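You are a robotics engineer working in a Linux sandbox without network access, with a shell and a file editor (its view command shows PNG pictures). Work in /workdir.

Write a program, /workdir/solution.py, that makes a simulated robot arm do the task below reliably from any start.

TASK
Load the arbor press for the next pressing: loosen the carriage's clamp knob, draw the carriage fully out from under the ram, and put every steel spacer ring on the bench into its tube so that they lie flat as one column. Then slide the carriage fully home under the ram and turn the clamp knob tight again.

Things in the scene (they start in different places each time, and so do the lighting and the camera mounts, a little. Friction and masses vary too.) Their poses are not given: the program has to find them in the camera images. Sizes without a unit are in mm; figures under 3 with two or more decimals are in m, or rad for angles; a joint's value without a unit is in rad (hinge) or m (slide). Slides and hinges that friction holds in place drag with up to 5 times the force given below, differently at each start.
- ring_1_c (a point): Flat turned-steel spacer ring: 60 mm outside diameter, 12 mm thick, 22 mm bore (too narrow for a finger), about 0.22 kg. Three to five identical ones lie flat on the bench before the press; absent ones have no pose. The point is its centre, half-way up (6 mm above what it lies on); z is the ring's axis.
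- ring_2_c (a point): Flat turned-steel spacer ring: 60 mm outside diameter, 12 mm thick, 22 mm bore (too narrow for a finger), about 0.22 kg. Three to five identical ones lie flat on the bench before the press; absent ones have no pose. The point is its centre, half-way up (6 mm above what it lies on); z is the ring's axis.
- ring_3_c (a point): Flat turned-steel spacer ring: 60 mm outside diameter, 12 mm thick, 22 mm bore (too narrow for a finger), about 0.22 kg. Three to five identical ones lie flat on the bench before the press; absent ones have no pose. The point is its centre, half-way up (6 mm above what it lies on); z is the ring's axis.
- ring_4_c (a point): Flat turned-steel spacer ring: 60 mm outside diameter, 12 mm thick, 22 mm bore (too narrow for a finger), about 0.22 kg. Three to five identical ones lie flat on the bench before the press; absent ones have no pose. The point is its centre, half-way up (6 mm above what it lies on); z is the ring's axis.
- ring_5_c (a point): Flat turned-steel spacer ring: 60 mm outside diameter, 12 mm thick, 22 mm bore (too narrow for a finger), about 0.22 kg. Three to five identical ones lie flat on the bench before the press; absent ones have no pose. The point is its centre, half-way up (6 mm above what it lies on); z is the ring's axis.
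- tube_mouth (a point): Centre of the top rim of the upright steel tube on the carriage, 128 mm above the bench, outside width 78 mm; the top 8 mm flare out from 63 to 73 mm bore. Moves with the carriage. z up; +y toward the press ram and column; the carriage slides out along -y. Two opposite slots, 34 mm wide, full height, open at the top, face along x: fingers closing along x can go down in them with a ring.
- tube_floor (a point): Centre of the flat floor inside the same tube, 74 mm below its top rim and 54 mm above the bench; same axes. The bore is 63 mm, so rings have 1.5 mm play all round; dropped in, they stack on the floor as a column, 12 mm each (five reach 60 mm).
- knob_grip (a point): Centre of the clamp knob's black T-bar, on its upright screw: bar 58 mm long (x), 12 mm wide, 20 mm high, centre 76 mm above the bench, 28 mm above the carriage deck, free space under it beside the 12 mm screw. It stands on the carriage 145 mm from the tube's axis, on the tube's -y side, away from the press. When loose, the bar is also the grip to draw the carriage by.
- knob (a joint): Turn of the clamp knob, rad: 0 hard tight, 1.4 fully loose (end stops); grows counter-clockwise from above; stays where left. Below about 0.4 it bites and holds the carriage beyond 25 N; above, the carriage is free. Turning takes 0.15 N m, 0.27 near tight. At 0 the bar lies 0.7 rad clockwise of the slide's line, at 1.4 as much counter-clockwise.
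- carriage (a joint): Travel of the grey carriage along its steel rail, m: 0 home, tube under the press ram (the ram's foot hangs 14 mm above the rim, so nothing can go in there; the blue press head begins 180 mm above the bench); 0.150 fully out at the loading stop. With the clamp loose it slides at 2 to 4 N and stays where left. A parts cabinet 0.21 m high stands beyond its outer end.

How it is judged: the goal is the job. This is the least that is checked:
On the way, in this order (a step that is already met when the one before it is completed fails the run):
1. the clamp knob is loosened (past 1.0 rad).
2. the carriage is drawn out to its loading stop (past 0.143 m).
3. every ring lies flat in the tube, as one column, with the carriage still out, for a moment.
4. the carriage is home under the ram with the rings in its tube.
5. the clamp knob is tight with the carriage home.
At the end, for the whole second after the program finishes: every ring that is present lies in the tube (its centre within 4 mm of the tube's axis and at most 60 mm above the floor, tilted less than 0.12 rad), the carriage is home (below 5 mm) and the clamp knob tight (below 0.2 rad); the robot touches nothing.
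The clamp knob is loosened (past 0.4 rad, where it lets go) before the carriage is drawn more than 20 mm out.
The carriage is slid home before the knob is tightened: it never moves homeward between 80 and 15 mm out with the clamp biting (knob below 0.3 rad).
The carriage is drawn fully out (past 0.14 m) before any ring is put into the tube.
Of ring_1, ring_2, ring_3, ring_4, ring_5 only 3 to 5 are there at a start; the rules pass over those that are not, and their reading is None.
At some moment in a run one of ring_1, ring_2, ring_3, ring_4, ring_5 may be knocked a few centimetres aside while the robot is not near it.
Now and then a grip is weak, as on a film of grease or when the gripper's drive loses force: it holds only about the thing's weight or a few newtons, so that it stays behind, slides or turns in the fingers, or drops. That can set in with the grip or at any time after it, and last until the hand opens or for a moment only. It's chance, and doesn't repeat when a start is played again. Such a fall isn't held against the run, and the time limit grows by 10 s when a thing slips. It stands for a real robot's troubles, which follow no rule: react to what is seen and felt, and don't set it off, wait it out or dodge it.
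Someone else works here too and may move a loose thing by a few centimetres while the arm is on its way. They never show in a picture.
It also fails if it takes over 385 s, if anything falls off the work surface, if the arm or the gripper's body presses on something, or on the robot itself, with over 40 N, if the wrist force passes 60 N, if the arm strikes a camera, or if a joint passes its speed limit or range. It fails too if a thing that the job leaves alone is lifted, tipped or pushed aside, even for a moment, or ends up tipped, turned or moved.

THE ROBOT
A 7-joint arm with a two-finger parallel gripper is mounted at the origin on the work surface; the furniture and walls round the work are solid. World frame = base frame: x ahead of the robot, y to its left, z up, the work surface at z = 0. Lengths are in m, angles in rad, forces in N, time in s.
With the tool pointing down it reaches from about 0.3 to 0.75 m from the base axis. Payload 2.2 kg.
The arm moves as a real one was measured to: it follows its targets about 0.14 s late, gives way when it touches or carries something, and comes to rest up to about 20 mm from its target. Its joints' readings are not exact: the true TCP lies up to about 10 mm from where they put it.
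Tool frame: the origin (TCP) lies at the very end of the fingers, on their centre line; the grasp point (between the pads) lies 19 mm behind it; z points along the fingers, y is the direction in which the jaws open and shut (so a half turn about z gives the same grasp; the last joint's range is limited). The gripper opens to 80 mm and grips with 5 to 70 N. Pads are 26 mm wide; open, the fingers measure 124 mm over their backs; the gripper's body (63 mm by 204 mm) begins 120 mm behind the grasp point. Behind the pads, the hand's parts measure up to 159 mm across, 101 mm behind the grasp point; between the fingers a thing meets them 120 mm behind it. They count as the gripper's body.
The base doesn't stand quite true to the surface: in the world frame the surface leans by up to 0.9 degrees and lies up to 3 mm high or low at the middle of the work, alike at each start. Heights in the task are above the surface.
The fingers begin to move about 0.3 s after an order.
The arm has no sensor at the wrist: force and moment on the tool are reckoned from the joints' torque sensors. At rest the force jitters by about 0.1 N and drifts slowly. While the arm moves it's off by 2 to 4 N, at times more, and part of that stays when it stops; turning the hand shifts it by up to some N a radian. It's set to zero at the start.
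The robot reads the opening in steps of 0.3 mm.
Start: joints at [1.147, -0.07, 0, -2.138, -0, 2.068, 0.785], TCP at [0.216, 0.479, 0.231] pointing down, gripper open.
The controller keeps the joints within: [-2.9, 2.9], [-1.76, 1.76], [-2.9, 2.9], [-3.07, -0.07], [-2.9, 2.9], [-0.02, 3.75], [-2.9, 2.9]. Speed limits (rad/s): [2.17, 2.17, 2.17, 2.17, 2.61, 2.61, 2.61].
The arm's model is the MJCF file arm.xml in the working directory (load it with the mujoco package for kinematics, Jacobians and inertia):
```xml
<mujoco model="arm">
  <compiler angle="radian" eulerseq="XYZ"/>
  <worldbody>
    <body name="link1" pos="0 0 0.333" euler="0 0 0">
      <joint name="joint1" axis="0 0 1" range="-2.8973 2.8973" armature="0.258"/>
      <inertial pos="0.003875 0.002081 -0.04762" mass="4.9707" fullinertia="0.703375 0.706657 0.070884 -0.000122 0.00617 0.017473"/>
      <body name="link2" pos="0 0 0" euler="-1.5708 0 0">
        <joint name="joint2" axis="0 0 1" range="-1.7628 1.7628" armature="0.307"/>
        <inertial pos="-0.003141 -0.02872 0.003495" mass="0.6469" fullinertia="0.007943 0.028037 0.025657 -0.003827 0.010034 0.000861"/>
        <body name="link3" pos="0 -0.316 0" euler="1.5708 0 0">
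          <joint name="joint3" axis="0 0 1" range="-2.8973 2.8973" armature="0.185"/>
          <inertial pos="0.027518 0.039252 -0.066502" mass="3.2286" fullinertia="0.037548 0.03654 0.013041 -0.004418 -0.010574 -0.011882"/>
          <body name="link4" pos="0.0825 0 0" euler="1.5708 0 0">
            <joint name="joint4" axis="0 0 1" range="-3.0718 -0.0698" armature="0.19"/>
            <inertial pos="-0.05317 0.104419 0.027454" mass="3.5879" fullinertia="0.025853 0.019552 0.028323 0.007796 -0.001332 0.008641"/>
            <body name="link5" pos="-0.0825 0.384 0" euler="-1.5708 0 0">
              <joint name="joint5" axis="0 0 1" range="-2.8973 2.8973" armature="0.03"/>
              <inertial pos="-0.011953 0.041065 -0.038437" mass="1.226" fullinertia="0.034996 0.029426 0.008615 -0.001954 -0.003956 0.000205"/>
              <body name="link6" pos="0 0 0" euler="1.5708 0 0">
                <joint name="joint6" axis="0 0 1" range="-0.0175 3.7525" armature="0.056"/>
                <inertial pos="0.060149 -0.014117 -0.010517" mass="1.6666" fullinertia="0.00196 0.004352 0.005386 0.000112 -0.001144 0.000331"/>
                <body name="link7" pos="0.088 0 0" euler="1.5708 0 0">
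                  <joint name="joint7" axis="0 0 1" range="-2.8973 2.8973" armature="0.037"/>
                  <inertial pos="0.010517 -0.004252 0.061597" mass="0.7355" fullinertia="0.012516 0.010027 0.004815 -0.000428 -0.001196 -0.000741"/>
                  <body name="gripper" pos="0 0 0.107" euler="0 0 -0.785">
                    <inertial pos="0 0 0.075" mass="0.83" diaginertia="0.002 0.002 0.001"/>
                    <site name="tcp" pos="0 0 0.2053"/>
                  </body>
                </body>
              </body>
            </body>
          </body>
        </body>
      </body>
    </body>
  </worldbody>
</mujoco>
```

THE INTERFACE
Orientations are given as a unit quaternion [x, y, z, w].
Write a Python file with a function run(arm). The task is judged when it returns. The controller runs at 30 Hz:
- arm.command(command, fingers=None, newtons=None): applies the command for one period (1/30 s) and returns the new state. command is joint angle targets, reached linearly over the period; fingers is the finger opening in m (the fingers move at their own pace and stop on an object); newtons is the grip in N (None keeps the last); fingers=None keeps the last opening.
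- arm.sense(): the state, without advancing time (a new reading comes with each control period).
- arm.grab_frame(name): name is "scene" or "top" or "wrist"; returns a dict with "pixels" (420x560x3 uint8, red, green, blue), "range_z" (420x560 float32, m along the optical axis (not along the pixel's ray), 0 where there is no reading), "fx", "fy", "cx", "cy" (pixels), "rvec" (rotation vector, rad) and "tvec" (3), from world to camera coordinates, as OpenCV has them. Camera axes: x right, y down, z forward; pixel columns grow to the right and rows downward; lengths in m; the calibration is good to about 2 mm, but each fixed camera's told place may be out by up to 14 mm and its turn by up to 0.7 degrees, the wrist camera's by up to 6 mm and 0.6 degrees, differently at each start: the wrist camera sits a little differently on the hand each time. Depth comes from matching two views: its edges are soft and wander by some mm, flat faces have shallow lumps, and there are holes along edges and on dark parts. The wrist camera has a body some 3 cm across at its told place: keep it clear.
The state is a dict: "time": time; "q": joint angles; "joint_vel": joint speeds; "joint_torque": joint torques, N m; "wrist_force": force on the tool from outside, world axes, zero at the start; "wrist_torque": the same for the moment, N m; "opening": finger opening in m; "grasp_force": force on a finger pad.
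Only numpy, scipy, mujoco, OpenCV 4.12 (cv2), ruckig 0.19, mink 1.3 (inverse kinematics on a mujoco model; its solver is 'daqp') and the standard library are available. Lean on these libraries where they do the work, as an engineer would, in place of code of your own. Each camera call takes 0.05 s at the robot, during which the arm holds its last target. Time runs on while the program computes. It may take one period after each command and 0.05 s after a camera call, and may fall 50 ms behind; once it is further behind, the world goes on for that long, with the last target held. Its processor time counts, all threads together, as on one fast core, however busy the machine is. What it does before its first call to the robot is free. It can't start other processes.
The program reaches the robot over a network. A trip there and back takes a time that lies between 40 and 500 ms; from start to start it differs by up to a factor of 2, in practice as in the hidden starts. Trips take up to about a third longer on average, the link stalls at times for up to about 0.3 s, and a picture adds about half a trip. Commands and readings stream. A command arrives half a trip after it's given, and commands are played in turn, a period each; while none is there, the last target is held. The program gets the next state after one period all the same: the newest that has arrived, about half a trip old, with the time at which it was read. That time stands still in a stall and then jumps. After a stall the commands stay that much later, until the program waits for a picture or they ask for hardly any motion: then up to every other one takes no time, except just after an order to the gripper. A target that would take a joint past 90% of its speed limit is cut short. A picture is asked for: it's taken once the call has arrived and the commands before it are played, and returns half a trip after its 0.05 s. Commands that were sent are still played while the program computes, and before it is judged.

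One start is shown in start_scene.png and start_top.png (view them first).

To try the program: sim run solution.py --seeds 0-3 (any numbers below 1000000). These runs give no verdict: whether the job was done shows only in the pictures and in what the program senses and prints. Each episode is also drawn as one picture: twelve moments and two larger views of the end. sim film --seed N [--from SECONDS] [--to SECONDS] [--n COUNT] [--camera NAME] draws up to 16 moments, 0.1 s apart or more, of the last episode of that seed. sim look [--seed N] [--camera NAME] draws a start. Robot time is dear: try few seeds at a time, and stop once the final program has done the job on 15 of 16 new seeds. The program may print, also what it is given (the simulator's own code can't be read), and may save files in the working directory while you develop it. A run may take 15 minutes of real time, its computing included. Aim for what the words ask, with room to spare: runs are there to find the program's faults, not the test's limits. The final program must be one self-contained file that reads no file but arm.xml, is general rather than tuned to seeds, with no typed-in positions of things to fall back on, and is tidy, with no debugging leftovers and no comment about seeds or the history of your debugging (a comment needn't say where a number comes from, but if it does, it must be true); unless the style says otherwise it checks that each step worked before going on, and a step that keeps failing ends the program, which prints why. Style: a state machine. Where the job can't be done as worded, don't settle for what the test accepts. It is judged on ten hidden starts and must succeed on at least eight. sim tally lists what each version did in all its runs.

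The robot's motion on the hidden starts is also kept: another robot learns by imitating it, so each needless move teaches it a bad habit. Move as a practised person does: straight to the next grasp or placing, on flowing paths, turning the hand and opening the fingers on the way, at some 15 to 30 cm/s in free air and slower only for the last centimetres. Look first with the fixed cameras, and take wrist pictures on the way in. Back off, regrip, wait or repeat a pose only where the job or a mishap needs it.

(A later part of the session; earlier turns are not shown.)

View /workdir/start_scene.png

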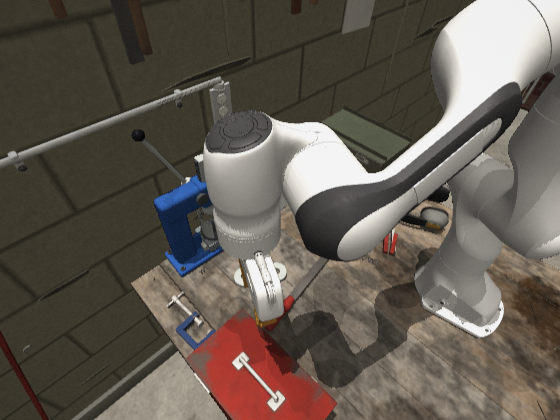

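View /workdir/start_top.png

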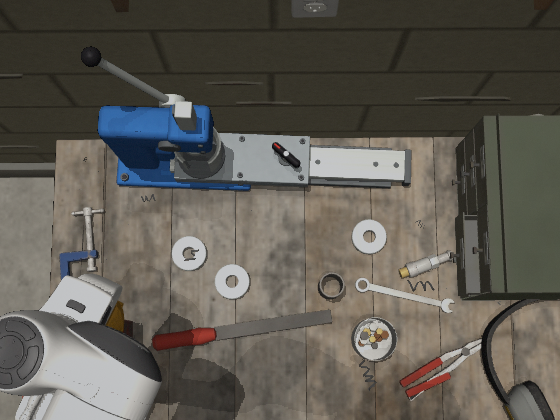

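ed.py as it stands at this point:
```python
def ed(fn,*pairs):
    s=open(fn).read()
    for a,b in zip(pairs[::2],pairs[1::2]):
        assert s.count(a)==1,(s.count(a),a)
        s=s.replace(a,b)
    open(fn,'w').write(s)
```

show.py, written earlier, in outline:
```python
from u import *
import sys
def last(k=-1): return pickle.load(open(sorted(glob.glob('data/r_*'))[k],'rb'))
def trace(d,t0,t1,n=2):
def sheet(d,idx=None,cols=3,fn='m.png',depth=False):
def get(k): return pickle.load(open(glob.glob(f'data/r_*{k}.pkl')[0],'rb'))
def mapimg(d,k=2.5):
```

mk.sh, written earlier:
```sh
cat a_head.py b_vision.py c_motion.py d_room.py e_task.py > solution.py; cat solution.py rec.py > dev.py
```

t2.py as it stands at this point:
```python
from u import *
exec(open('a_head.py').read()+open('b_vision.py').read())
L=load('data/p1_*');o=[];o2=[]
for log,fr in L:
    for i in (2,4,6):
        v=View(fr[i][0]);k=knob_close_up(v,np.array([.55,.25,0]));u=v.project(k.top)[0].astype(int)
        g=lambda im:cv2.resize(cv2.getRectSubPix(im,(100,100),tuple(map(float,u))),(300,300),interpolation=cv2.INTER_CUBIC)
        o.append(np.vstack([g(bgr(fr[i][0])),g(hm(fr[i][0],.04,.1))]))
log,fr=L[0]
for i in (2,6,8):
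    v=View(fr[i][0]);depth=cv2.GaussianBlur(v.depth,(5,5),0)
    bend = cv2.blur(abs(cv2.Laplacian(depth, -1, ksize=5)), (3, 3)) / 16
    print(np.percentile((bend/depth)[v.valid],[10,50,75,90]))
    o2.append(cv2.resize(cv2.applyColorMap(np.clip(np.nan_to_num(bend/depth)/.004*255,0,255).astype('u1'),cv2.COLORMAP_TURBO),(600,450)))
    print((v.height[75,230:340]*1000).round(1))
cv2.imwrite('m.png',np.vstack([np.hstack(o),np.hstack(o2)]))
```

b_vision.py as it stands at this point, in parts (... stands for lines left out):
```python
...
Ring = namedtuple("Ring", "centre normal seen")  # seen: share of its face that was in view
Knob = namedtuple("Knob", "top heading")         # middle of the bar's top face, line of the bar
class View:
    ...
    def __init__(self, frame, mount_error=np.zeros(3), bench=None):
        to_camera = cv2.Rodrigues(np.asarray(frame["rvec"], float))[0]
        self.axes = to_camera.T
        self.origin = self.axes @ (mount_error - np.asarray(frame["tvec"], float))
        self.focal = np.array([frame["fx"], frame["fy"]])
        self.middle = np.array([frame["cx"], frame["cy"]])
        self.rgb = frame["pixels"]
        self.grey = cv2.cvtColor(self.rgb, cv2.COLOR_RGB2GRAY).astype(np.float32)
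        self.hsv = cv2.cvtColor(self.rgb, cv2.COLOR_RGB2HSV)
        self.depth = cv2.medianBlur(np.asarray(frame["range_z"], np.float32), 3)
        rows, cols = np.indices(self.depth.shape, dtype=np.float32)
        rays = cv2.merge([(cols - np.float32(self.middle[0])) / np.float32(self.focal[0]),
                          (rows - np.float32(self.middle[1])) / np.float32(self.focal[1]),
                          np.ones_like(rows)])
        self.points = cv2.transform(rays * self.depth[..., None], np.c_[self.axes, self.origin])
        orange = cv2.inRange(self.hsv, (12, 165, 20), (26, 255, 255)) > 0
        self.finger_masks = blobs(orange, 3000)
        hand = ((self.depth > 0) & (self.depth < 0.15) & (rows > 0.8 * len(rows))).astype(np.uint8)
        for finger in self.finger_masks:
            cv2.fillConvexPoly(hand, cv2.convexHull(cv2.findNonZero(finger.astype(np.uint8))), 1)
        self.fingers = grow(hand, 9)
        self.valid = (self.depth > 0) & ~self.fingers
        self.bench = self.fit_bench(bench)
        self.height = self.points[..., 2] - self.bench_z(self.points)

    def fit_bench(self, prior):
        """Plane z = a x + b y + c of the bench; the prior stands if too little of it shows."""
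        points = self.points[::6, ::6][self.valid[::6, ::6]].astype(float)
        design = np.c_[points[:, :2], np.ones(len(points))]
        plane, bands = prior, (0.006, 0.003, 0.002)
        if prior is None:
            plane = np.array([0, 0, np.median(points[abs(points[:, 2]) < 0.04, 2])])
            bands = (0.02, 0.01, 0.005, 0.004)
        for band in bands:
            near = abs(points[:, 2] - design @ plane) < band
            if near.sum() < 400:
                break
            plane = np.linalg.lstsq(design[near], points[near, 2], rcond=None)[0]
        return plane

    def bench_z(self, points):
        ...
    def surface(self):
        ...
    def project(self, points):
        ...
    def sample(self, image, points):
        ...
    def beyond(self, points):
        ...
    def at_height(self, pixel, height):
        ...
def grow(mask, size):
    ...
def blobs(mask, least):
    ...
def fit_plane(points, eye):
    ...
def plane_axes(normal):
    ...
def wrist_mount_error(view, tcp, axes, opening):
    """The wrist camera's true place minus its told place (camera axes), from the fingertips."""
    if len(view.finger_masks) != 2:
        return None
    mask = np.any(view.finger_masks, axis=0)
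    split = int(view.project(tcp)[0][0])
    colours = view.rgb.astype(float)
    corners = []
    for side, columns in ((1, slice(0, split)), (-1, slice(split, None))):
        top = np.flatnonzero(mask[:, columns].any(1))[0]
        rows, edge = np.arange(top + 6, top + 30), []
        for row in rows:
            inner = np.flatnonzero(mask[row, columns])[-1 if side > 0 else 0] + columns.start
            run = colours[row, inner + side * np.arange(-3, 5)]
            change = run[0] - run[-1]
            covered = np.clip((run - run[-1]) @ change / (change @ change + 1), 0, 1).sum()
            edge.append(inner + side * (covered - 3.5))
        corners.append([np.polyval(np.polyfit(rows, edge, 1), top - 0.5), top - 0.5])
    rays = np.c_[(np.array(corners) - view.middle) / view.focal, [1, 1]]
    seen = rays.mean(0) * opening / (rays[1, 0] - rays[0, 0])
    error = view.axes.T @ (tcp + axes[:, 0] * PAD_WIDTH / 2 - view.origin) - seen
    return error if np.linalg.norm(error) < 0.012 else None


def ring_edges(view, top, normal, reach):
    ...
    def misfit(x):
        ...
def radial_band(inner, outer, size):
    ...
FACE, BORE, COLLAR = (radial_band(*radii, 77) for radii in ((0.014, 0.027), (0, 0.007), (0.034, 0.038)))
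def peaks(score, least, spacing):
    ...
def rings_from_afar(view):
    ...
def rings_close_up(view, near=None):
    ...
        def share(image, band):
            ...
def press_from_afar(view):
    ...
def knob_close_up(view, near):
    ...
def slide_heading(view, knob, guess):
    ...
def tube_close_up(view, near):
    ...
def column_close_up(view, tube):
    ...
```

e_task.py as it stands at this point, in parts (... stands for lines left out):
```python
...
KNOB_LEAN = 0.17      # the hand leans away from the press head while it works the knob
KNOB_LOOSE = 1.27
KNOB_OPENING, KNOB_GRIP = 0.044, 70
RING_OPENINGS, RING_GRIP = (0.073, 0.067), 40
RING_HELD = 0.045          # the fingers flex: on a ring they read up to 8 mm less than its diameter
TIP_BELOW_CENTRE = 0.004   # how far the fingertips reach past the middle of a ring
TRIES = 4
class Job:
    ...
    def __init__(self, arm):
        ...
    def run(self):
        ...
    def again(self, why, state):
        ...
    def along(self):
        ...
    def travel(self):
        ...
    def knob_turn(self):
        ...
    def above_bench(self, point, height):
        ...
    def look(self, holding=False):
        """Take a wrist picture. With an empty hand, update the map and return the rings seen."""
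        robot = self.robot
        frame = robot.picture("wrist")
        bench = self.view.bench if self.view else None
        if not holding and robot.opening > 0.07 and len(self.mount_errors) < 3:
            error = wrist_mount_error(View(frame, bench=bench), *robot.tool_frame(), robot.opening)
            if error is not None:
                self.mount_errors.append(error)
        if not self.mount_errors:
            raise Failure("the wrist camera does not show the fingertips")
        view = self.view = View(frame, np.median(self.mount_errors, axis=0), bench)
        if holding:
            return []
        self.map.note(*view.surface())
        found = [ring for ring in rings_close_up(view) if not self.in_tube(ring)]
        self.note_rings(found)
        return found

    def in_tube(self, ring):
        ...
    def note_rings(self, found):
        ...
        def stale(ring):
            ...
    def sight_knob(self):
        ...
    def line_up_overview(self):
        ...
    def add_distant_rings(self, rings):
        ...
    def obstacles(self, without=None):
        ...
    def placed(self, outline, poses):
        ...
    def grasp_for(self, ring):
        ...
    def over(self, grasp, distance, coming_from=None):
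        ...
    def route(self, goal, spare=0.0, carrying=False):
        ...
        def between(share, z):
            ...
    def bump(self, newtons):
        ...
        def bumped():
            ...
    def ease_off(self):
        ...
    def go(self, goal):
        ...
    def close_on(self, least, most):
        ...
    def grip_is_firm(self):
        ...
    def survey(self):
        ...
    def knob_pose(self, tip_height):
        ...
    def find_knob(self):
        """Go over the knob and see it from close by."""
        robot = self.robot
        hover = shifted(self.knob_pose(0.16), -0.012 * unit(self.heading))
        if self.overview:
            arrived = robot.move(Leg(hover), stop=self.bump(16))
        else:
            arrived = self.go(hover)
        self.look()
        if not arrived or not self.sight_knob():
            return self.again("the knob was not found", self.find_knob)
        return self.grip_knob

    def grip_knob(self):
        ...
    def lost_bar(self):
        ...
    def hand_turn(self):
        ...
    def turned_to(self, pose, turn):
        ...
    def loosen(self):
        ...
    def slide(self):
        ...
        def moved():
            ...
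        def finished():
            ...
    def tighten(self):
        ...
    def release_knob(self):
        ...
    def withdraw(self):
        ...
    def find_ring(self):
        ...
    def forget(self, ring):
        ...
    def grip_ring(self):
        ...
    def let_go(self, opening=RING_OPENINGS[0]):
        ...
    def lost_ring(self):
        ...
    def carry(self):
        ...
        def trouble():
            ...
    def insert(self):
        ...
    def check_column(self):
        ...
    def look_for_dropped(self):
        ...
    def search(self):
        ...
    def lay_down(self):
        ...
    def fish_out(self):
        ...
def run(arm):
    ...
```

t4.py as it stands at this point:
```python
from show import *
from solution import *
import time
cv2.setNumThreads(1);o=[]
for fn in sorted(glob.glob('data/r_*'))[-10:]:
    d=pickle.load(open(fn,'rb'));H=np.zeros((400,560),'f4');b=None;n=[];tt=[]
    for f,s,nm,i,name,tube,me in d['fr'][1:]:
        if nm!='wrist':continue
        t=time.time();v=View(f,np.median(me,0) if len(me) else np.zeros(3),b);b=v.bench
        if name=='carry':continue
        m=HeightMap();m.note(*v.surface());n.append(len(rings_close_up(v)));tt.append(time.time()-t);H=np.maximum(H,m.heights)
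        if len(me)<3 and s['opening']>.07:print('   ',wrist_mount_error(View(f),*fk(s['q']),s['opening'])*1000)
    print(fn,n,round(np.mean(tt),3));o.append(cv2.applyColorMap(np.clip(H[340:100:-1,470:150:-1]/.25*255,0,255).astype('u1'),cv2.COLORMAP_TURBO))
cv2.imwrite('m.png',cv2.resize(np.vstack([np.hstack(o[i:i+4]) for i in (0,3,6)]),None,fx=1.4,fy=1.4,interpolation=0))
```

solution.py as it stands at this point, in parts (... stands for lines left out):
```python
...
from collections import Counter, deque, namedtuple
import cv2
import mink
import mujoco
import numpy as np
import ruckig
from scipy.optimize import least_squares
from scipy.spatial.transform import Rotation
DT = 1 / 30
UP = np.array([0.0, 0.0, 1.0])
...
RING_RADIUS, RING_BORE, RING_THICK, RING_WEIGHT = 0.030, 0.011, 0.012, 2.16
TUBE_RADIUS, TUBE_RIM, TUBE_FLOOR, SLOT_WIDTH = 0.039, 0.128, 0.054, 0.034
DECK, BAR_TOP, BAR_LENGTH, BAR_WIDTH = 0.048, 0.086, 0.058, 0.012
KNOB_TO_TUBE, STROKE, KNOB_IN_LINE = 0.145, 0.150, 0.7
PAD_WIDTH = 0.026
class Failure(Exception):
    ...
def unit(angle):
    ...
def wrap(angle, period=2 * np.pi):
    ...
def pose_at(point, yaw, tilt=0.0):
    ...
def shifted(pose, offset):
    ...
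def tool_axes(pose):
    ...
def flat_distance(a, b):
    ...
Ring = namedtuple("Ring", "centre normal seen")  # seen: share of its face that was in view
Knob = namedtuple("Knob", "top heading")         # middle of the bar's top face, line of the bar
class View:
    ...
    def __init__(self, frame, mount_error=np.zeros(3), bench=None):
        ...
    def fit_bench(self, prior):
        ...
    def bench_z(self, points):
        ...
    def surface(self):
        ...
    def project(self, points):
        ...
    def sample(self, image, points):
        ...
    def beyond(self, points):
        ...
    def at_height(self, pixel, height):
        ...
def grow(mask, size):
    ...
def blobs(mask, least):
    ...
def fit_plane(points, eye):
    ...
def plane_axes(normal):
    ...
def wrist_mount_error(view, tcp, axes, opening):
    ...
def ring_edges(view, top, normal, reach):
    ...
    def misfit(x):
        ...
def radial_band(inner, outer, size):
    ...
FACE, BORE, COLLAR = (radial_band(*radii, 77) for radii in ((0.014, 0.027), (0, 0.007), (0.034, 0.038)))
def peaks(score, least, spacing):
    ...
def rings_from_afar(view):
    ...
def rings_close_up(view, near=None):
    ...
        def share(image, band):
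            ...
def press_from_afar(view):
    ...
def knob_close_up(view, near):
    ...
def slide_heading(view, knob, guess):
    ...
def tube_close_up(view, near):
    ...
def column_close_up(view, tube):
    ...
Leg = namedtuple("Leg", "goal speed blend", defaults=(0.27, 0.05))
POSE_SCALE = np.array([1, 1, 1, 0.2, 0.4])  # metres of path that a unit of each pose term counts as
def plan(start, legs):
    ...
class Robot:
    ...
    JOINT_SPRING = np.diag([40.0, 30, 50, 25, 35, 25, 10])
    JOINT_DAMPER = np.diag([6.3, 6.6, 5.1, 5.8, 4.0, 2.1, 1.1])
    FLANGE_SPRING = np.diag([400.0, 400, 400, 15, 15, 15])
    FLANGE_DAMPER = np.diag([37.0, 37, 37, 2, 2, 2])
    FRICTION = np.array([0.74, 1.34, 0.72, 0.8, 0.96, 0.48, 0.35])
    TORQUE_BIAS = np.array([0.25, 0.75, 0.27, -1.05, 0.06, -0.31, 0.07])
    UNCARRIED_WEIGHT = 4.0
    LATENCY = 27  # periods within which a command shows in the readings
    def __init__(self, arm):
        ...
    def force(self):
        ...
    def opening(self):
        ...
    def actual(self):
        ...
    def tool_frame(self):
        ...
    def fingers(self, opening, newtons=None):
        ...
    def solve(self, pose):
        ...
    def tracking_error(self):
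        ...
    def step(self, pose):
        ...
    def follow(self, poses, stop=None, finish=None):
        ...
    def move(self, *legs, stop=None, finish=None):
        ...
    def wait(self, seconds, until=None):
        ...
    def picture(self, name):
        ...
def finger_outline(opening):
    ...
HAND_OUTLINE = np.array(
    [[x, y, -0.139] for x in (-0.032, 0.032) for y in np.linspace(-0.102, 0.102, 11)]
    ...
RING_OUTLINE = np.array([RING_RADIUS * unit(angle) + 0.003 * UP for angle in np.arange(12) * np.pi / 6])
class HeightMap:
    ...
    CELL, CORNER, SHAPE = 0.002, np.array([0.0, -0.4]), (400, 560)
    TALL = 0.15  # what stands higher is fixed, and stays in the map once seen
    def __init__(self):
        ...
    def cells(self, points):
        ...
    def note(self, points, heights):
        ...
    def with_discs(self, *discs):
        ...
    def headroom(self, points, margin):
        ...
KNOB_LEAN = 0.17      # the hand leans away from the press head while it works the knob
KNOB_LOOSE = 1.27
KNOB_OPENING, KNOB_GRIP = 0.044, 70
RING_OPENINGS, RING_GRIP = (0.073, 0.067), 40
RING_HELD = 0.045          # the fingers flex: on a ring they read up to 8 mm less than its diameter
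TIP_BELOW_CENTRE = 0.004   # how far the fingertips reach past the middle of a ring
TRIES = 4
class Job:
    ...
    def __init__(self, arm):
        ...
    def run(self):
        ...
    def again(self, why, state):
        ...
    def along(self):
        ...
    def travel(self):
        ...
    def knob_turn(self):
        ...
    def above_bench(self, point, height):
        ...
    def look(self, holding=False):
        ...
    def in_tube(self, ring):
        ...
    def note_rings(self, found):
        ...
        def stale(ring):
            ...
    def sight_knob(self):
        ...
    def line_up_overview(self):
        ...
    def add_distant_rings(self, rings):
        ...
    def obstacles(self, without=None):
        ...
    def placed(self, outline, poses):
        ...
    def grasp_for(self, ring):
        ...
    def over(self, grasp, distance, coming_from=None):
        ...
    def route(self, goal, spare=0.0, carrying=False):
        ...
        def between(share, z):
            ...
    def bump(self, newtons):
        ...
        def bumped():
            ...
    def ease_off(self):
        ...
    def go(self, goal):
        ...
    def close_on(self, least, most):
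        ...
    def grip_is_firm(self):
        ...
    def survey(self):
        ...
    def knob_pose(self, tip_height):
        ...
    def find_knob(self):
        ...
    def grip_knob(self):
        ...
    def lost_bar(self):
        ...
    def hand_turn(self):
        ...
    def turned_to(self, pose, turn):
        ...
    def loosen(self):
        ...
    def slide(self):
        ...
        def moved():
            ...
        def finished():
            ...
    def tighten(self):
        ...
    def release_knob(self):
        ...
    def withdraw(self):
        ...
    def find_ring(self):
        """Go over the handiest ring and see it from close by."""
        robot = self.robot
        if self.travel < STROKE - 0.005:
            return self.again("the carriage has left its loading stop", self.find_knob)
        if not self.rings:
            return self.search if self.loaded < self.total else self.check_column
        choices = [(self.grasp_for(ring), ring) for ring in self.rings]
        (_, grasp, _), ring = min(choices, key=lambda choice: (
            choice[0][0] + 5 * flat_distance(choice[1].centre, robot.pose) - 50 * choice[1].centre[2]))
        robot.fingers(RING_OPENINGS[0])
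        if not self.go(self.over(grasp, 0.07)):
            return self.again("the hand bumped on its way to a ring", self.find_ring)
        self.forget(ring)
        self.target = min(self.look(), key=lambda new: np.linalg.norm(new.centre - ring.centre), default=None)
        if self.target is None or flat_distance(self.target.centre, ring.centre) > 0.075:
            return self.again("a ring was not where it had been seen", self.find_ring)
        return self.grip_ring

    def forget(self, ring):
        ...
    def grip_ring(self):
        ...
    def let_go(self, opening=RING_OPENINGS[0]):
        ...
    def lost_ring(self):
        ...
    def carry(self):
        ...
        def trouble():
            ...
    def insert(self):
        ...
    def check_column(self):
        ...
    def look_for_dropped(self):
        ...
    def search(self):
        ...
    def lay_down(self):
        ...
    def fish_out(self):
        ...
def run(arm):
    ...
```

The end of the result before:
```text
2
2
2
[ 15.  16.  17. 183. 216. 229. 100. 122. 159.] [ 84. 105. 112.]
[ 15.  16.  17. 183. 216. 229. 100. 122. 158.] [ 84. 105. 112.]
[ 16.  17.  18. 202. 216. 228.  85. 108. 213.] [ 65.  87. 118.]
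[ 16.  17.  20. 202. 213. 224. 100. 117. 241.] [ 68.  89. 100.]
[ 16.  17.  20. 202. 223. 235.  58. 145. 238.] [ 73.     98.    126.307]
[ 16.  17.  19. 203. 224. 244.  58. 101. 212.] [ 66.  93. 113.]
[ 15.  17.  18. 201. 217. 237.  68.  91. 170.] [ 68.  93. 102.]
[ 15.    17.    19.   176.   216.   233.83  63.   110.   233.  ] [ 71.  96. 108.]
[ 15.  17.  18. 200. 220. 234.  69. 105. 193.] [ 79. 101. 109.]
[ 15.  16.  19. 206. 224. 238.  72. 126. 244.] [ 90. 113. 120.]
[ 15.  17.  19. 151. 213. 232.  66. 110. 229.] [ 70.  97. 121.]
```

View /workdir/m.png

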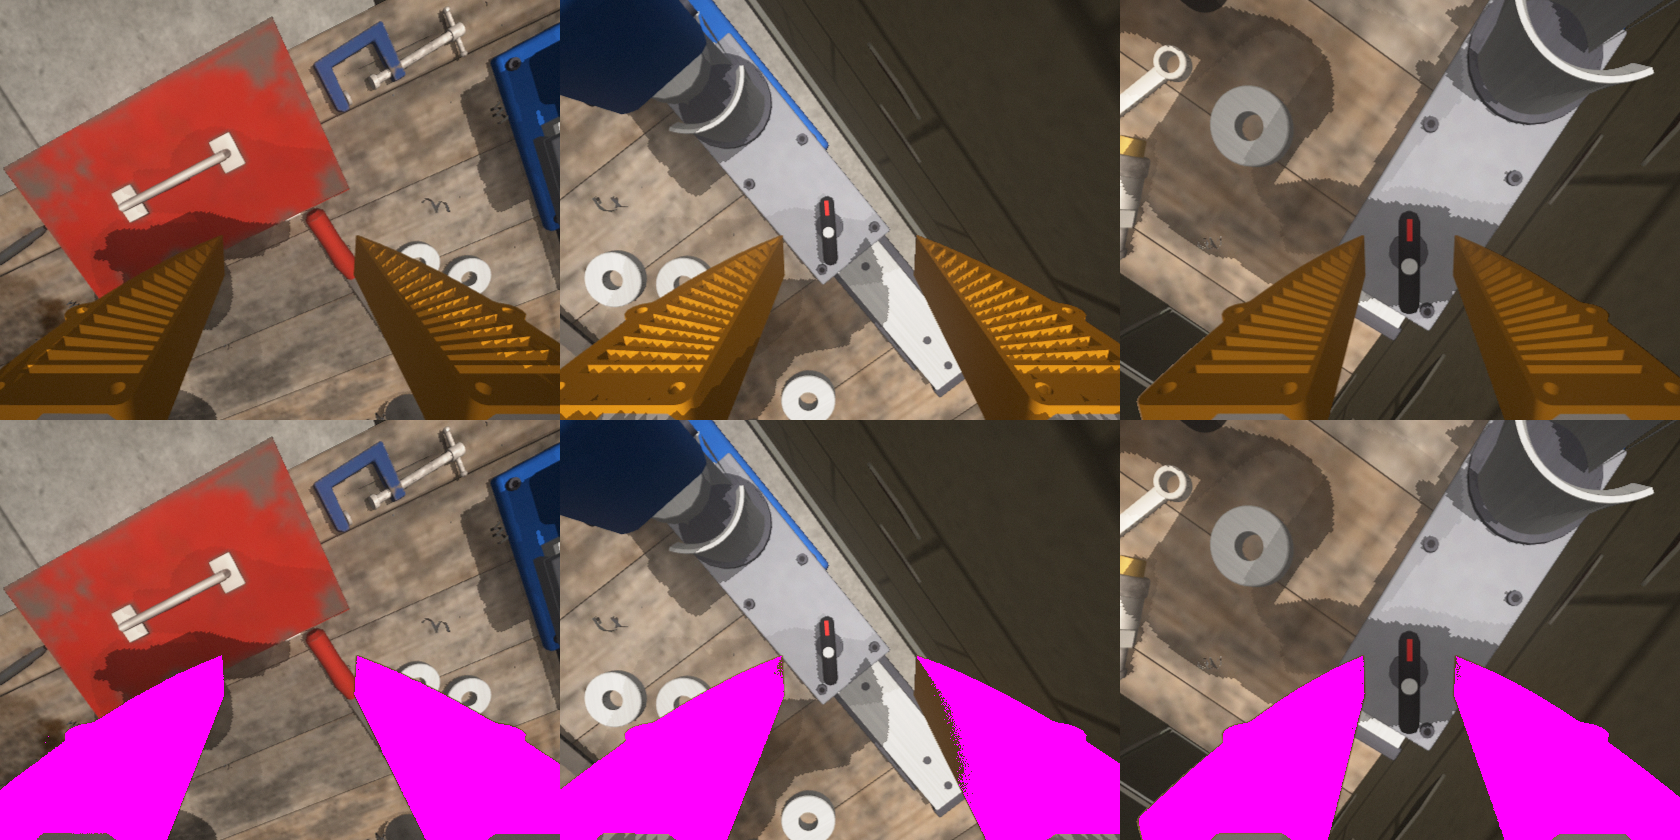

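```bash
cd /workdir; python - <<'E'
from ed import ed
ed('b_vision.py',"(12, 165, 20)","(12, 128, 20)","blobs(orange, 3000)","blobs(orange & (self.depth < 0.26), 3000)",
'''        corners.append([np.polyval(np.polyfit(rows, edge, 1), top - 0.5), top - 0.5])
''','''        line = np.polyfit(rows, edge, 1)
        if np.std(edge - np.polyval(line, rows)) > 0.6 or abs(line[0]) > 0.2:
            return None
        corners.append([np.polyval(line, top - 0.5), top - 0.5])
''')
ed('e_task.py','''        if not self.mount_errors:
            raise Failure("the wrist camera does not show the fingertips")
        view = self.view = View(frame, np.median(self.mount_errors, axis=0), bench)
''','''        view = self.view = View(frame, np.median(self.mount_errors or [np.zeros(3)], axis=0), bench)
''','''        if not arrived or not self.sight_knob():''','''        if not self.mount_errors:
            return self.again("the wrist camera does not show the fingertips", self.find_knob)
        if not arrived or not self.sight_knob():''')
ed('t4.py',"print('   ',wrist_mount_error(View(f),*fk(s['q']),s['opening'])*1000)","e=wrist_mount_error(View(f),*fk(s['q']),s['opening']);print('   ',e if e is None else (e*1000).round(1),end='')")
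E
sh mk.sh; python t4.py
```

View /workdir/m.png

```text
    [ 4.8 -1.7 -1.2]    [ 4.7 -1.6  0.2]    [ 4.6 -1.3 -0.3]data/r_1799219915766015103.pkl [2, 2, 2, 4, 1, 2, 2, 1, 1, 1] 0.073
    [-1.1 -2.2  0.4]    [-1.  -2.8  0.8]    [-1.1 -2.5  0.5]data/r_1799219930268640136.pkl [2, 4, 2, 2, 2, 4, 4, 4, 2, 2, 1, 1, 0] 0.087
    None    [0.4 0.7 3.1]    [0.7 0.6 2.2]data/r_1799219933763068206.pkl [2, 5, 2, 5, 3, 2, 1, 1, 1, 1] 0.079
    [-0.7 -3.  -1.7]    [-0.7 -3.  -2.1]    [-1.1 -2.7 -1.3]data/r_1799219948217369714.pkl [3, 4, 2, 2, 2, 3, 2, 4, 2, 2, 1, 2, 2, 1, 1] 0.087
    [-1.4 -0.4  4.1]    [-1.5 -0.4  3.7]    [-1.2 -0.5  3.9]data/r_1799220154928248225.pkl [1, 2, 1, 3, 3, 1, 1, 1, 1, 0] 0.069
    None    [ 2.2 -0.1  0. ]    [1.9 0.3 1.2]data/r_1799220163314439904.pkl [2, 2, 1, 4, 2, 2, 1, 1, 0] 0.067
    [ 0.4  3.  -4. ]    [ 0.7  3.  -5. ]    [ 0.8  3.3 -5. ]data/r_1799220164209541314.pkl [2, 3, 2, 3, 4, 2, 1, 1, 1, 1] 0.078
    [-1.3  5.6 -0.8]    [-1.3  5.9 -0.6]    [-1.2  5.9 -1.3]data/r_1799220169702235753.pkl [2, 3, 2, 4, 4, 2, 2, 1, 1, 1] 0.074
    [ 2.2 -0.7  0.8]    [ 2.2 -0.7  0.6]    [ 2.3 -0.3  0.8]data/r_1799220208477316627.pkl [1, 1, 2, 4, 2, 2, 1, 1, 0] 0.071
    [-1.9  1.   2.8]    [-2.1  0.9  1.6]    [-1.9  0.6  1.5]    [-1.9  0.9  1.8]    [-2.   0.6  2.1]    [-2.1  1.2  2. ]data/r_1799220208731594719.pkl [1, 2, 1, 2, 1, 1, 1, 0] 0.069
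```

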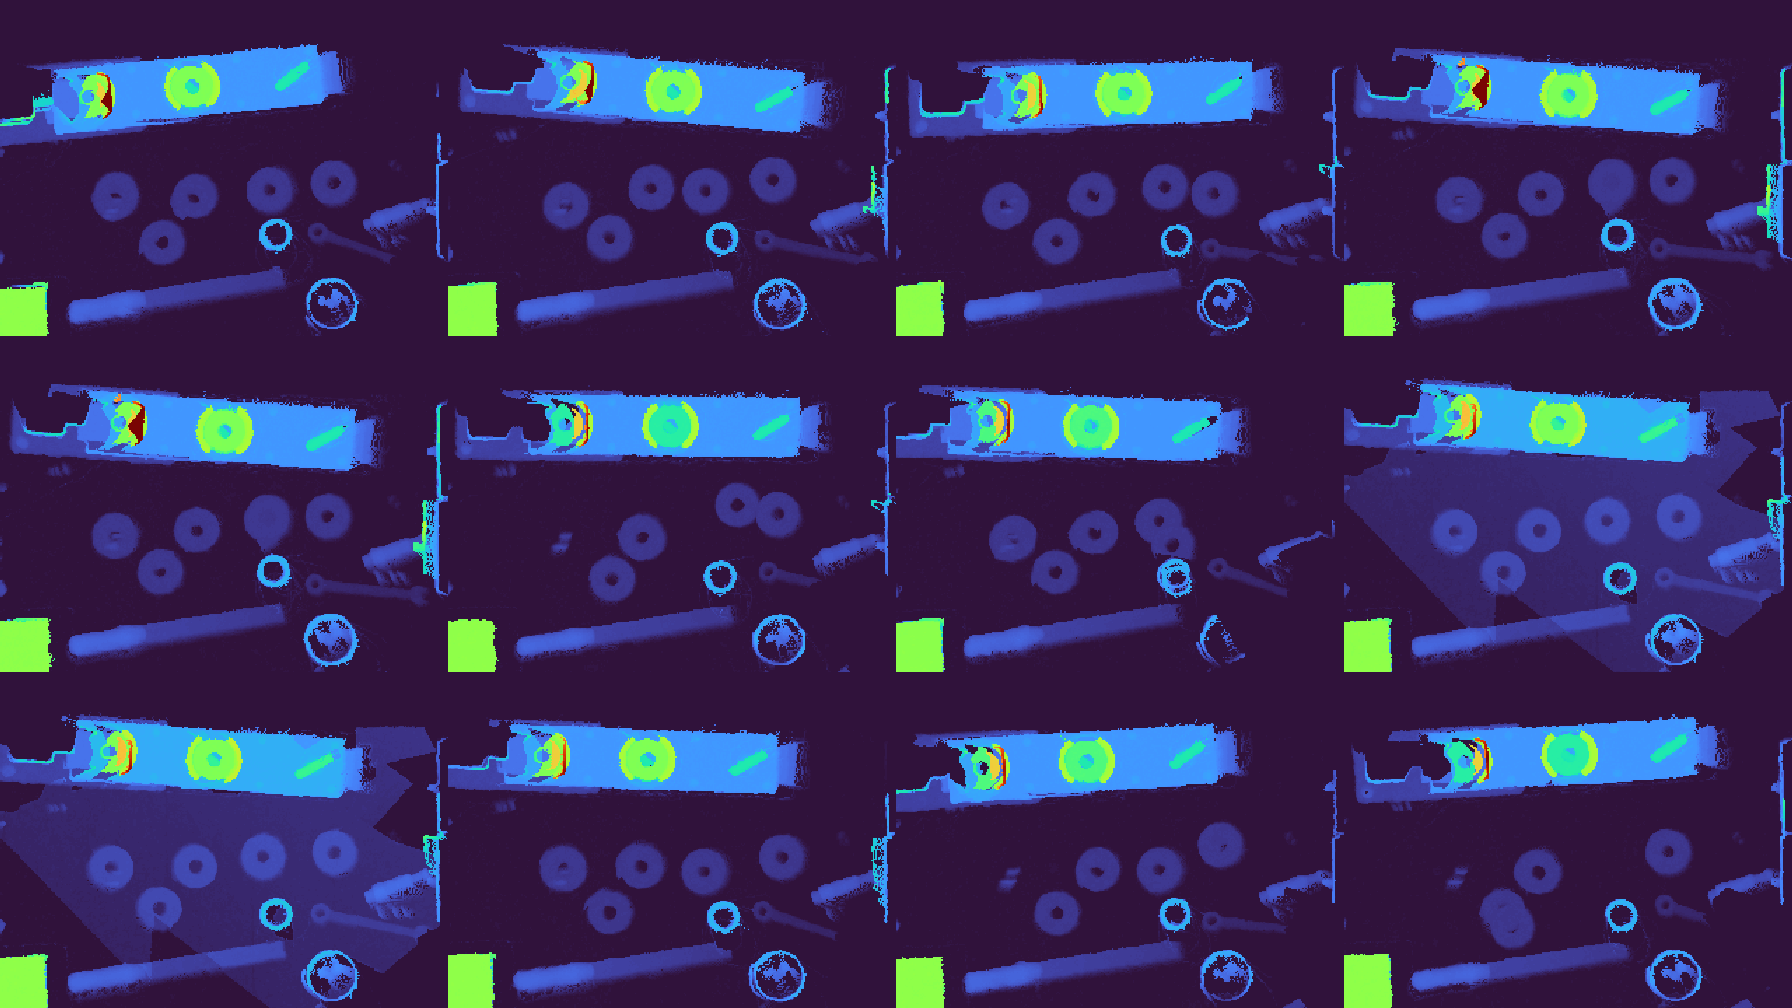

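```bash
cd /workdir; python - <<'E'
from ed import ed
ed('b_vision.py','''        plane, bands = prior, (0.006, 0.003, 0.002)
        if prior is None:
            plane = np.array([0, 0, np.median(points[abs(points[:, 2]) < 0.04, 2])])
            bands = (0.02, 0.01, 0.005, 0.004)
        for band in bands:
''','''        plane = np.zeros(3) if prior is None else prior
        for band in (0.04, 0.02, 0.01, 0.005, 0.004) if prior is None else (0.018, 0.009, 0.005, 0.003, 0.002):
''')
E
sh mk.sh; python t4.py >/dev/null; cp m.png m3.png; python -c "
from show import *
from solution import *
d=get('439904');o=[];b=None
for f,s,nm,i,name,tube,me in d['fr'][2:]:
  v=View(f,np.median(me,0),b);b=v.bench;im=ortho(f,.066,.27,.47,.05,.25,.0007);cv2.putText(im,f'{s[\"time\"]:.1f}',(5,15),0,.5,(0,255,255));o.append(im)
  m=v.valid&(abs(v.height-.057)<.006)&(flat_distance(v.points,[.33,.14])<.05)
  if m.sum()>30:
    P=v.points[m];r=least_squares(lambda c:flat_distance(P,c)-.0185,[.33,.14],loss='soft_l1',f_scale=.001);print(round(s['time'],1),m.sum(),r.x*1000)
o=o[:12];cv2.imwrite('m.png',np.vstack([np.hstack(o[:6]),np.hstack(o[6:12])]));trace(d,37.6,41,3)"; sim film --seed 7 --from 31.5 --to 42 --n 16 --camera scene
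```

View /workdir/m.png

View /workdir/m3.png

```text
10.6 1360 [342.537  141.8269]
16.8 144 [343.3443 145.8758]
25.3 122 [342.8644 145.4313]
33.4 213 [331.4851 140.8762]
43.0 260 [331.1951 140.4486]
46.6 746 [331.1792 140.0637]
37.63 [416.5 168.5  79. ] 1.429 [416.5 168.6  79. ] 1.431 -0.0 [ 0.6 -0.1  0.4] -0.03 73.0 0.0 0.073 grip_ring
37.70 [416.4 168.5  79. ] 1.427 [416.5 168.6  79. ] 1.431 -0.0 [ 0.5 -0.   0.4] -0.03 73.0 0.0  
37.83 [415.5 167.9  78.7] 1.403 [416.5 168.6  79. ] 1.431 -0.0 [ 0.6 -0.1  0.5] -0.02 73.0 0.0  
37.92 [413.1 166.3  78. ] 1.337 [416.5 168.5  79. ] 1.431 -0.0 [0.6 0.  0.5] -0.03 73.0 0.0  
38.03 [409.9 164.2  77. ] 1.251 [416.4 168.5  78.9] 1.426 -0.0 [ 0.8 -0.   0.6] -0.0 73.0 0.0  
38.13 [406.7 162.   76.1] 1.163 [415.4 168.   78.2] 1.393 -0.001 [0.9 0.7 0.5] -0.01 73.0 0.0  
38.23 [403.5 159.9  75.1] 1.076 [412.9 166.5  77.1] 1.32 -0.001 [0.2 0.8 0.7] -0.01 73.0 0.0  
38.34 [400.2 157.7  74.1] 0.988 [409.4 164.2  75.9] 1.224 -0.001 [-0.   0.7  0.5] -0.01 73.0 0.0  
38.41 [397.  155.5  73.1] 0.9 [407.2 162.8  75.2] 1.165 -0.001 [-0.1  0.2  0.3] 0.01 73.0 0.0  
38.53 [393.8 153.4  72.2] 0.812 [403.1 160.1  74. ] 1.055 -0.002 [ 0.2 -0.2 -0.1] -0.01 73.0 0.0  
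38.62 [390.6 151.2  71.2] 0.725 [400.1 158.1  73.2] 0.978 -0.002 [ 0.9  0.2 -0.2] -0.1 73.0 0.0  
38.73 [387.3 149.1  70.2] 0.637 [397.1 156.1  72.5] 0.904 -0.002 [ 1.6 -0.3  0.4] -0.07 73.0 0.0  
38.83 [384.7 147.3  69.4] 0.565 [394.3 154.2  71.7] 0.823 -0.002 [ 1.3 -0.3  1.1] -0.07 73.0 0.0  
38.90 [383.5 146.5  67.9] 0.532 [392.3 152.8  71.1] 0.767 -0.002 [ 1.1 -0.   0.6] -0.08 73.0 0.0  
38.98 [383.3 146.4  60.1] 0.529 [389.7 151.   70.2] 0.695 -0.002 [1.  0.1 0.2] -0.06 73.0 0.0  
39.12 [383.3 146.4  45.6] 0.529 [385.3 148.2  68.8] 0.581 -0.002 [ 1.6 -0.8  0.3] -0.15 73.0 0.0  
39.23 [383.3 146.4  29.5] 0.529 [383.6 147.1  67.8] 0.537 -0.002 [ 0.6 -1.2  1. ] -0.09 73.0 0.0  
39.27 [383.3 146.4  19.5] 0.529 [383.2 146.8  66.2] 0.53 -0.002 [ 0.7 -1.4  1.8] -0.1 73.0 0.0 0.0 
39.31 [383.3 146.4  15.7] 0.529 [383.  146.7  64.1] 0.529 -0.002 [ 0.2 -1.2  1.8] -0.05 73.0 0.0  
39.43 [383.3 146.4   9.3] 0.529 [382.8 146.6  48.8] 0.528 -0.002 [ 0.3 -1.1  1.1] -0.05 73.0 0.0  
39.48 [383.3 146.4   8.6] 0.529 [382.7 146.5  40.9] 0.528 -0.003 [ 0.3 -1.4  1. ] -0.03 73.0 0.0  
39.63 [383.3 146.4   8.6] 0.529 [382.7 146.5  17.8] 0.528 -0.003 [-0.8 -1.  -0.2] 0.03 73.0 0.0  
39.73 [383.3 146.4   8.6] 0.529 [382.7 146.4   9.7] 0.528 -0.002 [-0.1 -1.5  0.5] -0.03 73.0 0.0  
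39.83 [383.3 146.4   8.6] 0.529 [382.9 146.5   8.2] 0.528 -0.001 [-0.2 -1.3  1.6] -0.02 73.0 0.0  
39.92 [383.3 146.4   8.6] 0.529 [383.1 146.5   8.2] 0.528 -0.001 [-0.2 -1.4  1.6] -0.02 70.2 0.0  
40.03 [383.3 146.4   8.6] 0.529 [383.1 146.5   8.3] 0.528 -0.001 [ 0.1 -2.4  1.5] -0.01 60.5 0.7  
40.12 [383.3 146.4   8.6] 0.529 [383.1 146.4   8.2] 0.528 -0.001 [-0.3 -1.   1.6] -0.02 53.4 40.1  
40.15 [383.3 146.4   8.6] 0.529 [383.2 146.5   8.3] 0.528 -0.001 [-0.3 -1.   1.5] -0.02 52.7 40.0  carry
40.23 [383.3 146.4   8.9] 0.529 [383.1 146.4   8.2] 0.528 -0.001 [-0.3 -0.9  1.4] -0.02 52.7 40.0  
40.34 [383.3 146.4  13.9] 0.529 [383.1 146.4   8.2] 0.528 -0.001 [-0.2 -1.1  1.5] -0.02 52.7 40.0  
40.42 [383.3 146.4  27.6] 0.529 [383.2 146.4   8.2] 0.528 -0.001 [-0.3 -0.8  1.5] -0.03 52.7 40.0  
40.52 [383.3 146.4  49.1] 0.529 [383.2 146.5   8.5] 0.528 -0.0 [-0.1 -1.5 -1.8] -0.02 52.7 40.0  
40.62 [383.3 146.4  72.7] 0.529 [382.9 146.4  12.9] 0.528 -0.002 [ 0.  -1.4 -3.8] -0.04 52.7 40.0  
40.73 [383.4 146.4  91.3] 0.529 [383.  146.4  26.4] 0.528 -0.002 [ 0.4 -1.4 -4.7] -0.06 52.7 40.0  
40.84 [384.9 147.5 102. ] 0.538 [383.  146.4  52.1] 0.528 -0.0 [ 0.5 -1.9 -3.8] -0.07 52.7 40.0  
40.94 [390.9 151.6 107.6] 0.573 [383.2 146.4  75.7] 0.528 0.001 [ 0.2 -1.2 -2. ] -0.05 52.7 40.0  
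picture: /workdir/pics/part_0_7.png
```

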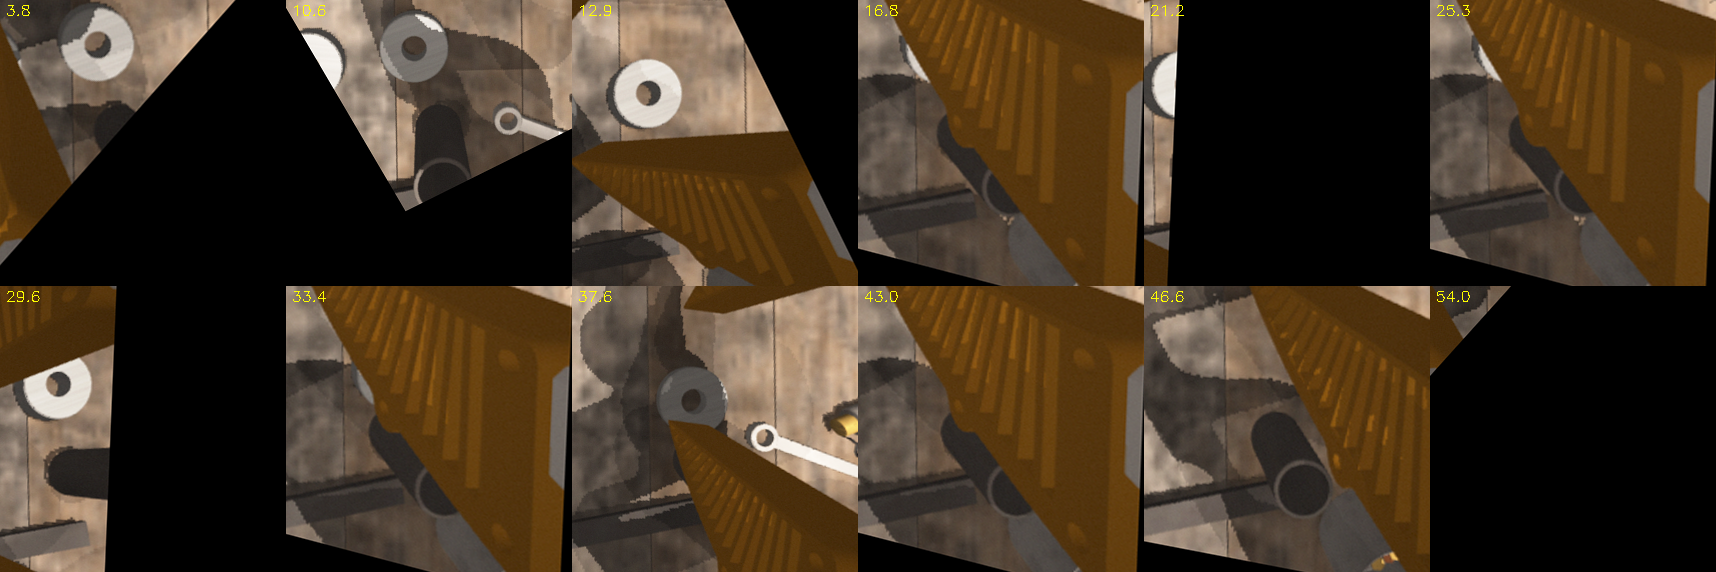

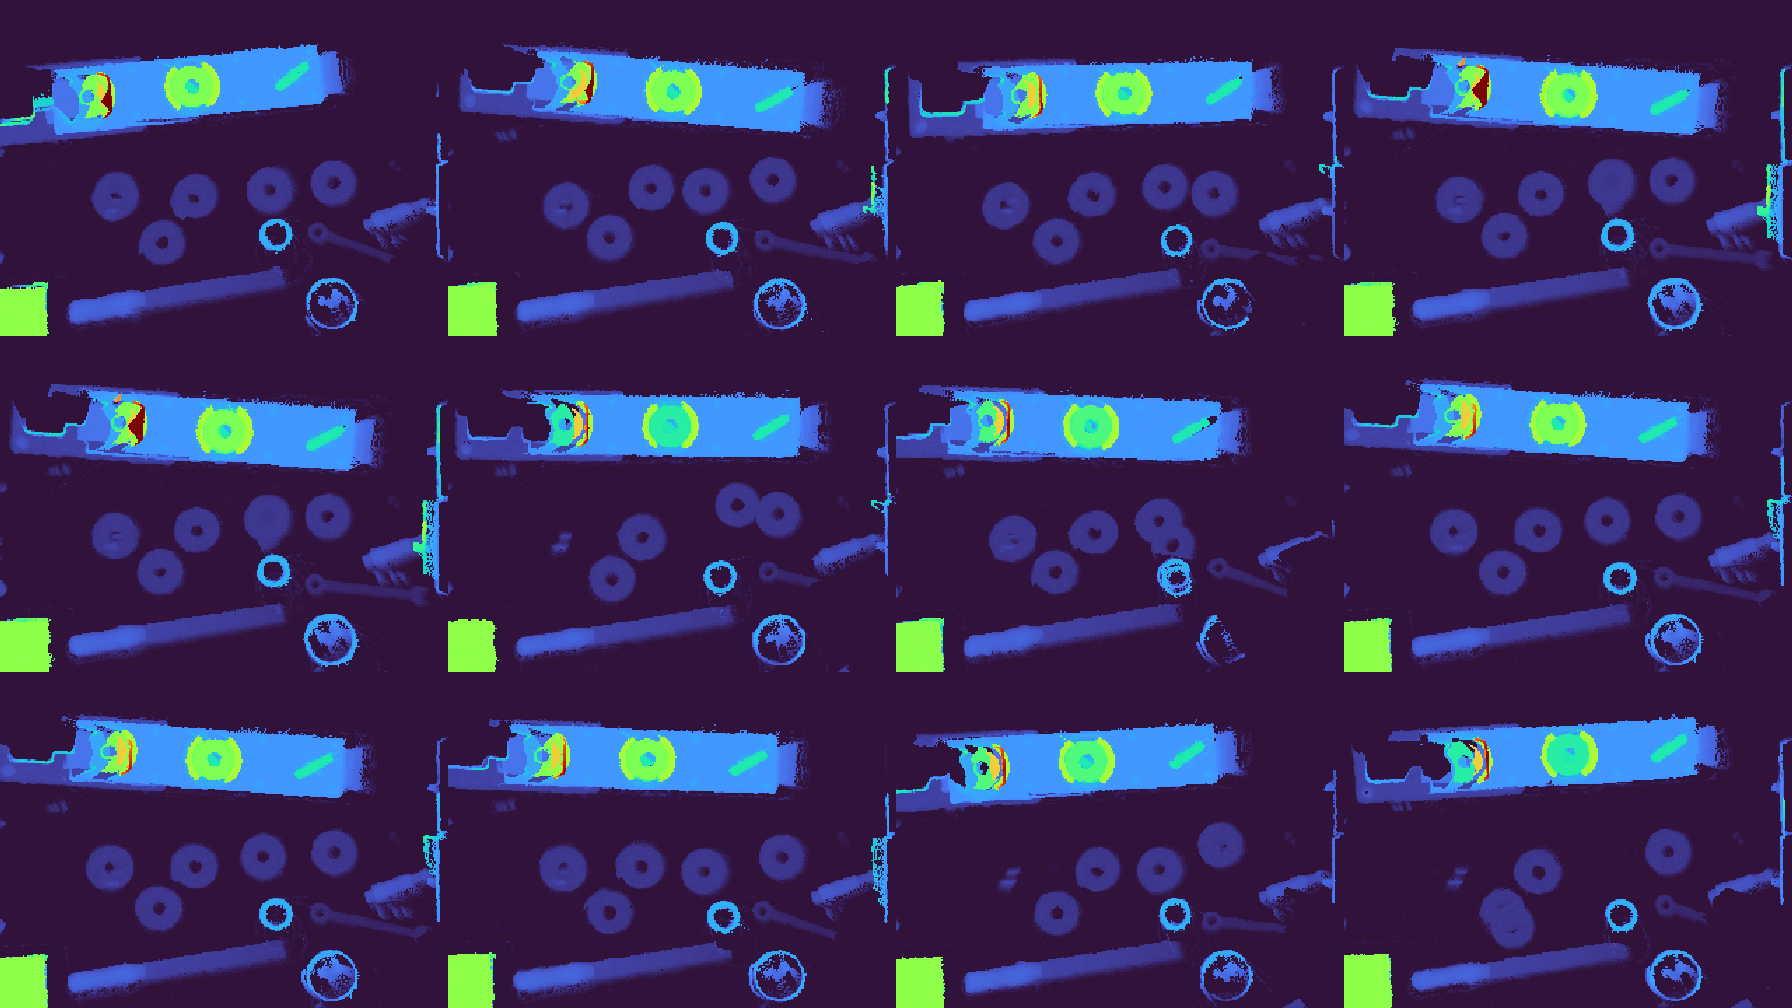

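```bash
cd /workdir; python - <<'E'
from ed import ed
ed('e_task.py','''            return self.again("a ring was not where it had been seen", self.find_ring)
''','''            return self.again("a ring was not where it had been seen", self.find_ring)
        if flat_distance(self.target.centre, ring.centre) > 0.02 and self.target.seen < 0.9:
            return self.again("a ring has moved and a finger hides its surroundings", self.find_ring)
''')
E
sh mk.sh
cat > hook.py <<'E'

_H=dict(k=0,on=False,last=None)
def HOOK(s,f,n):
    j=s.job;r=j.robot
    if f is not None and f>0.03: _H['on']=False
    if not _H['on'] and _H['k']<len(SPEC) and s.name==SPEC[_H['k']][0] and _H['last']!=len(s.marks):
        kind,val=SPEC[_H['k']]
        go={'carry':lambda:flat_distance(r.pose,j.tube)<val and r.pose[2]>.05,'insert':lambda:r.pose[2]<j.tube[2]+val,
            'slide':lambda:len(s.log)-s.marks[-1][1]>val,'loosen':lambda:True,'tighten':lambda:True}[kind]()
        if go:
            _H.update(k=_H['k']+1,on=True,last=len(s.marks));print(f"INJECT {kind} {val} at {r.state['time']:.1f}");return 0.0,5
    return f,n
E
inj(){ cat solution.py rec.py hook.py > inj.py; echo "SPEC=$1" >> inj.py; sim run inj.py --seeds $2 | grep -v '^ *\[\|DBG'; }
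inj "[('loosen',0),('slide',15),('carry',.16),('carry',.12),('carry',.09),('insert',.02),('slide',15),('tighten',0)]" 10-11
```

```text
seed 10: ran (7.98 s, 0.77 s of it while the program computed)
  peaks (forces smoothed over 0.04 s; joint_speed as a share of its limit): {'wrist_N': 1.49, 'joint_speed': 0.25}
  printed:
    3.9 s: the wrist camera does not show the fingertips
    4.7 s: the wrist camera does not show the fingertips
    5.5 s: the wrist camera does not show the fingertips
    Traceback (most recent call last):
      File "/workdir/inj.py", line 1265, in run
        r.name=st.__name__;r.marks.append((r.name,len(r.log),round(j.robot.state['time'],1)));st=st()
                                                                                                 ~~^^
      File "/workdir/inj.py", line 892, in find_knob
        return self.again("the wrist camera does not show the fingertips", self.find_knob)
               ~~~~~~~~~~^^^^^^^^^^^^^^^^^^^^^^^^^^^^^^^^^^^^^^^^^^^^^^^^^^^^^^^^^^^^^^^^^
      File "/workdir/inj.py", line 670, in again
        raise Failure(f"{why} ({TRIES} times)")
    program.Failure: the wrist camera does not show the fingertips (4 times)
    
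    survey@0.0 find_knob@1.2 find_knob@3.9 find_knob@4.7 find_knob@5.5
    total 3 mount []
    /workdir/data/r_1799220652537101463.pkl
seed 11: ran (88.96 s, 2.2 s of it while the program computed)
  peaks (forces smoothed over 0.04 s; joint_speed as a share of its limit): {'wrist_N': 17.82, 'joint_speed': 0.56}; upsets: ['ring_4 knocked at 24.0 s']
  printed:
    INJECT loosen 0 at 5.3
    8.9 s: the carriage was not felt at its stop
    10.0 s: carriage at 150.3 mm, knob at 1.19 rad
    17.6 s: ring 1 placed
    25.4 s: ring 2 placed
    34.3 s: ring 3 placed
    41.8 s: ring 4 placed
    48.6 s: a ring sat askew in the fingers
    58.1 s: the tube was not under the ring
    65.1 s: the carriage has left its loading stop
    INJECT slide 15 at 69.0
    70.6 s: carriage at 150.6 mm, knob at 1.20 rad
    INJECT carry 0.16 at 74.8
    77.8 s: ring 5 placed
    86.2 s: carriage at -0.2 mm, knob at -0.01 rad
    done: 5 rings in the tube, carriage home, knob tight
    survey@0.0 find_knob@0.8 grip_knob@3.3 loosen@5.3 slide@6.8 release_knob@8.9 find_ring@10.0 grip_ring@12.0 carry@13.5 insert@15.8 find_ring@17.6 grip_ring@20.1 carry@21.6 insert@23.7 find_ring@25.4 grip_ring@28.1 carry@30.0 insert@32.7 find_ring@34.3 grip_ring@36.5 carry@38.2 insert@40.3 find_ring@41.8 grip_ring@44.4 carry@45.9 lay_down@48.6 find_ring@53.5 grip_ring@54.5 carry@56.0 lay_down@58.1 check_column@63.1 find_ring@65.1 find_knob@65.1 grip_knob@66.6 slide@68.5 release_knob@69.6 find_ring@70.6 grip_ring@72.4 carry@74.3 insert@76.3 find_ring@77.8 check_column@77.8 grip_knob@79.2 slide@81.5 tighten@83.5 release_knob@85.2 withdraw@86.2
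    total 5 mount [[-1.8225 -2.8138 -3.0655]
    /workdir/data/r_1799220740742491142.pkl
seed 10 drawn, picture: /workdir/pics/film_19_10.png
seed 11 drawn, picture: /workdir/pics/film_19_11.png
2 run
```

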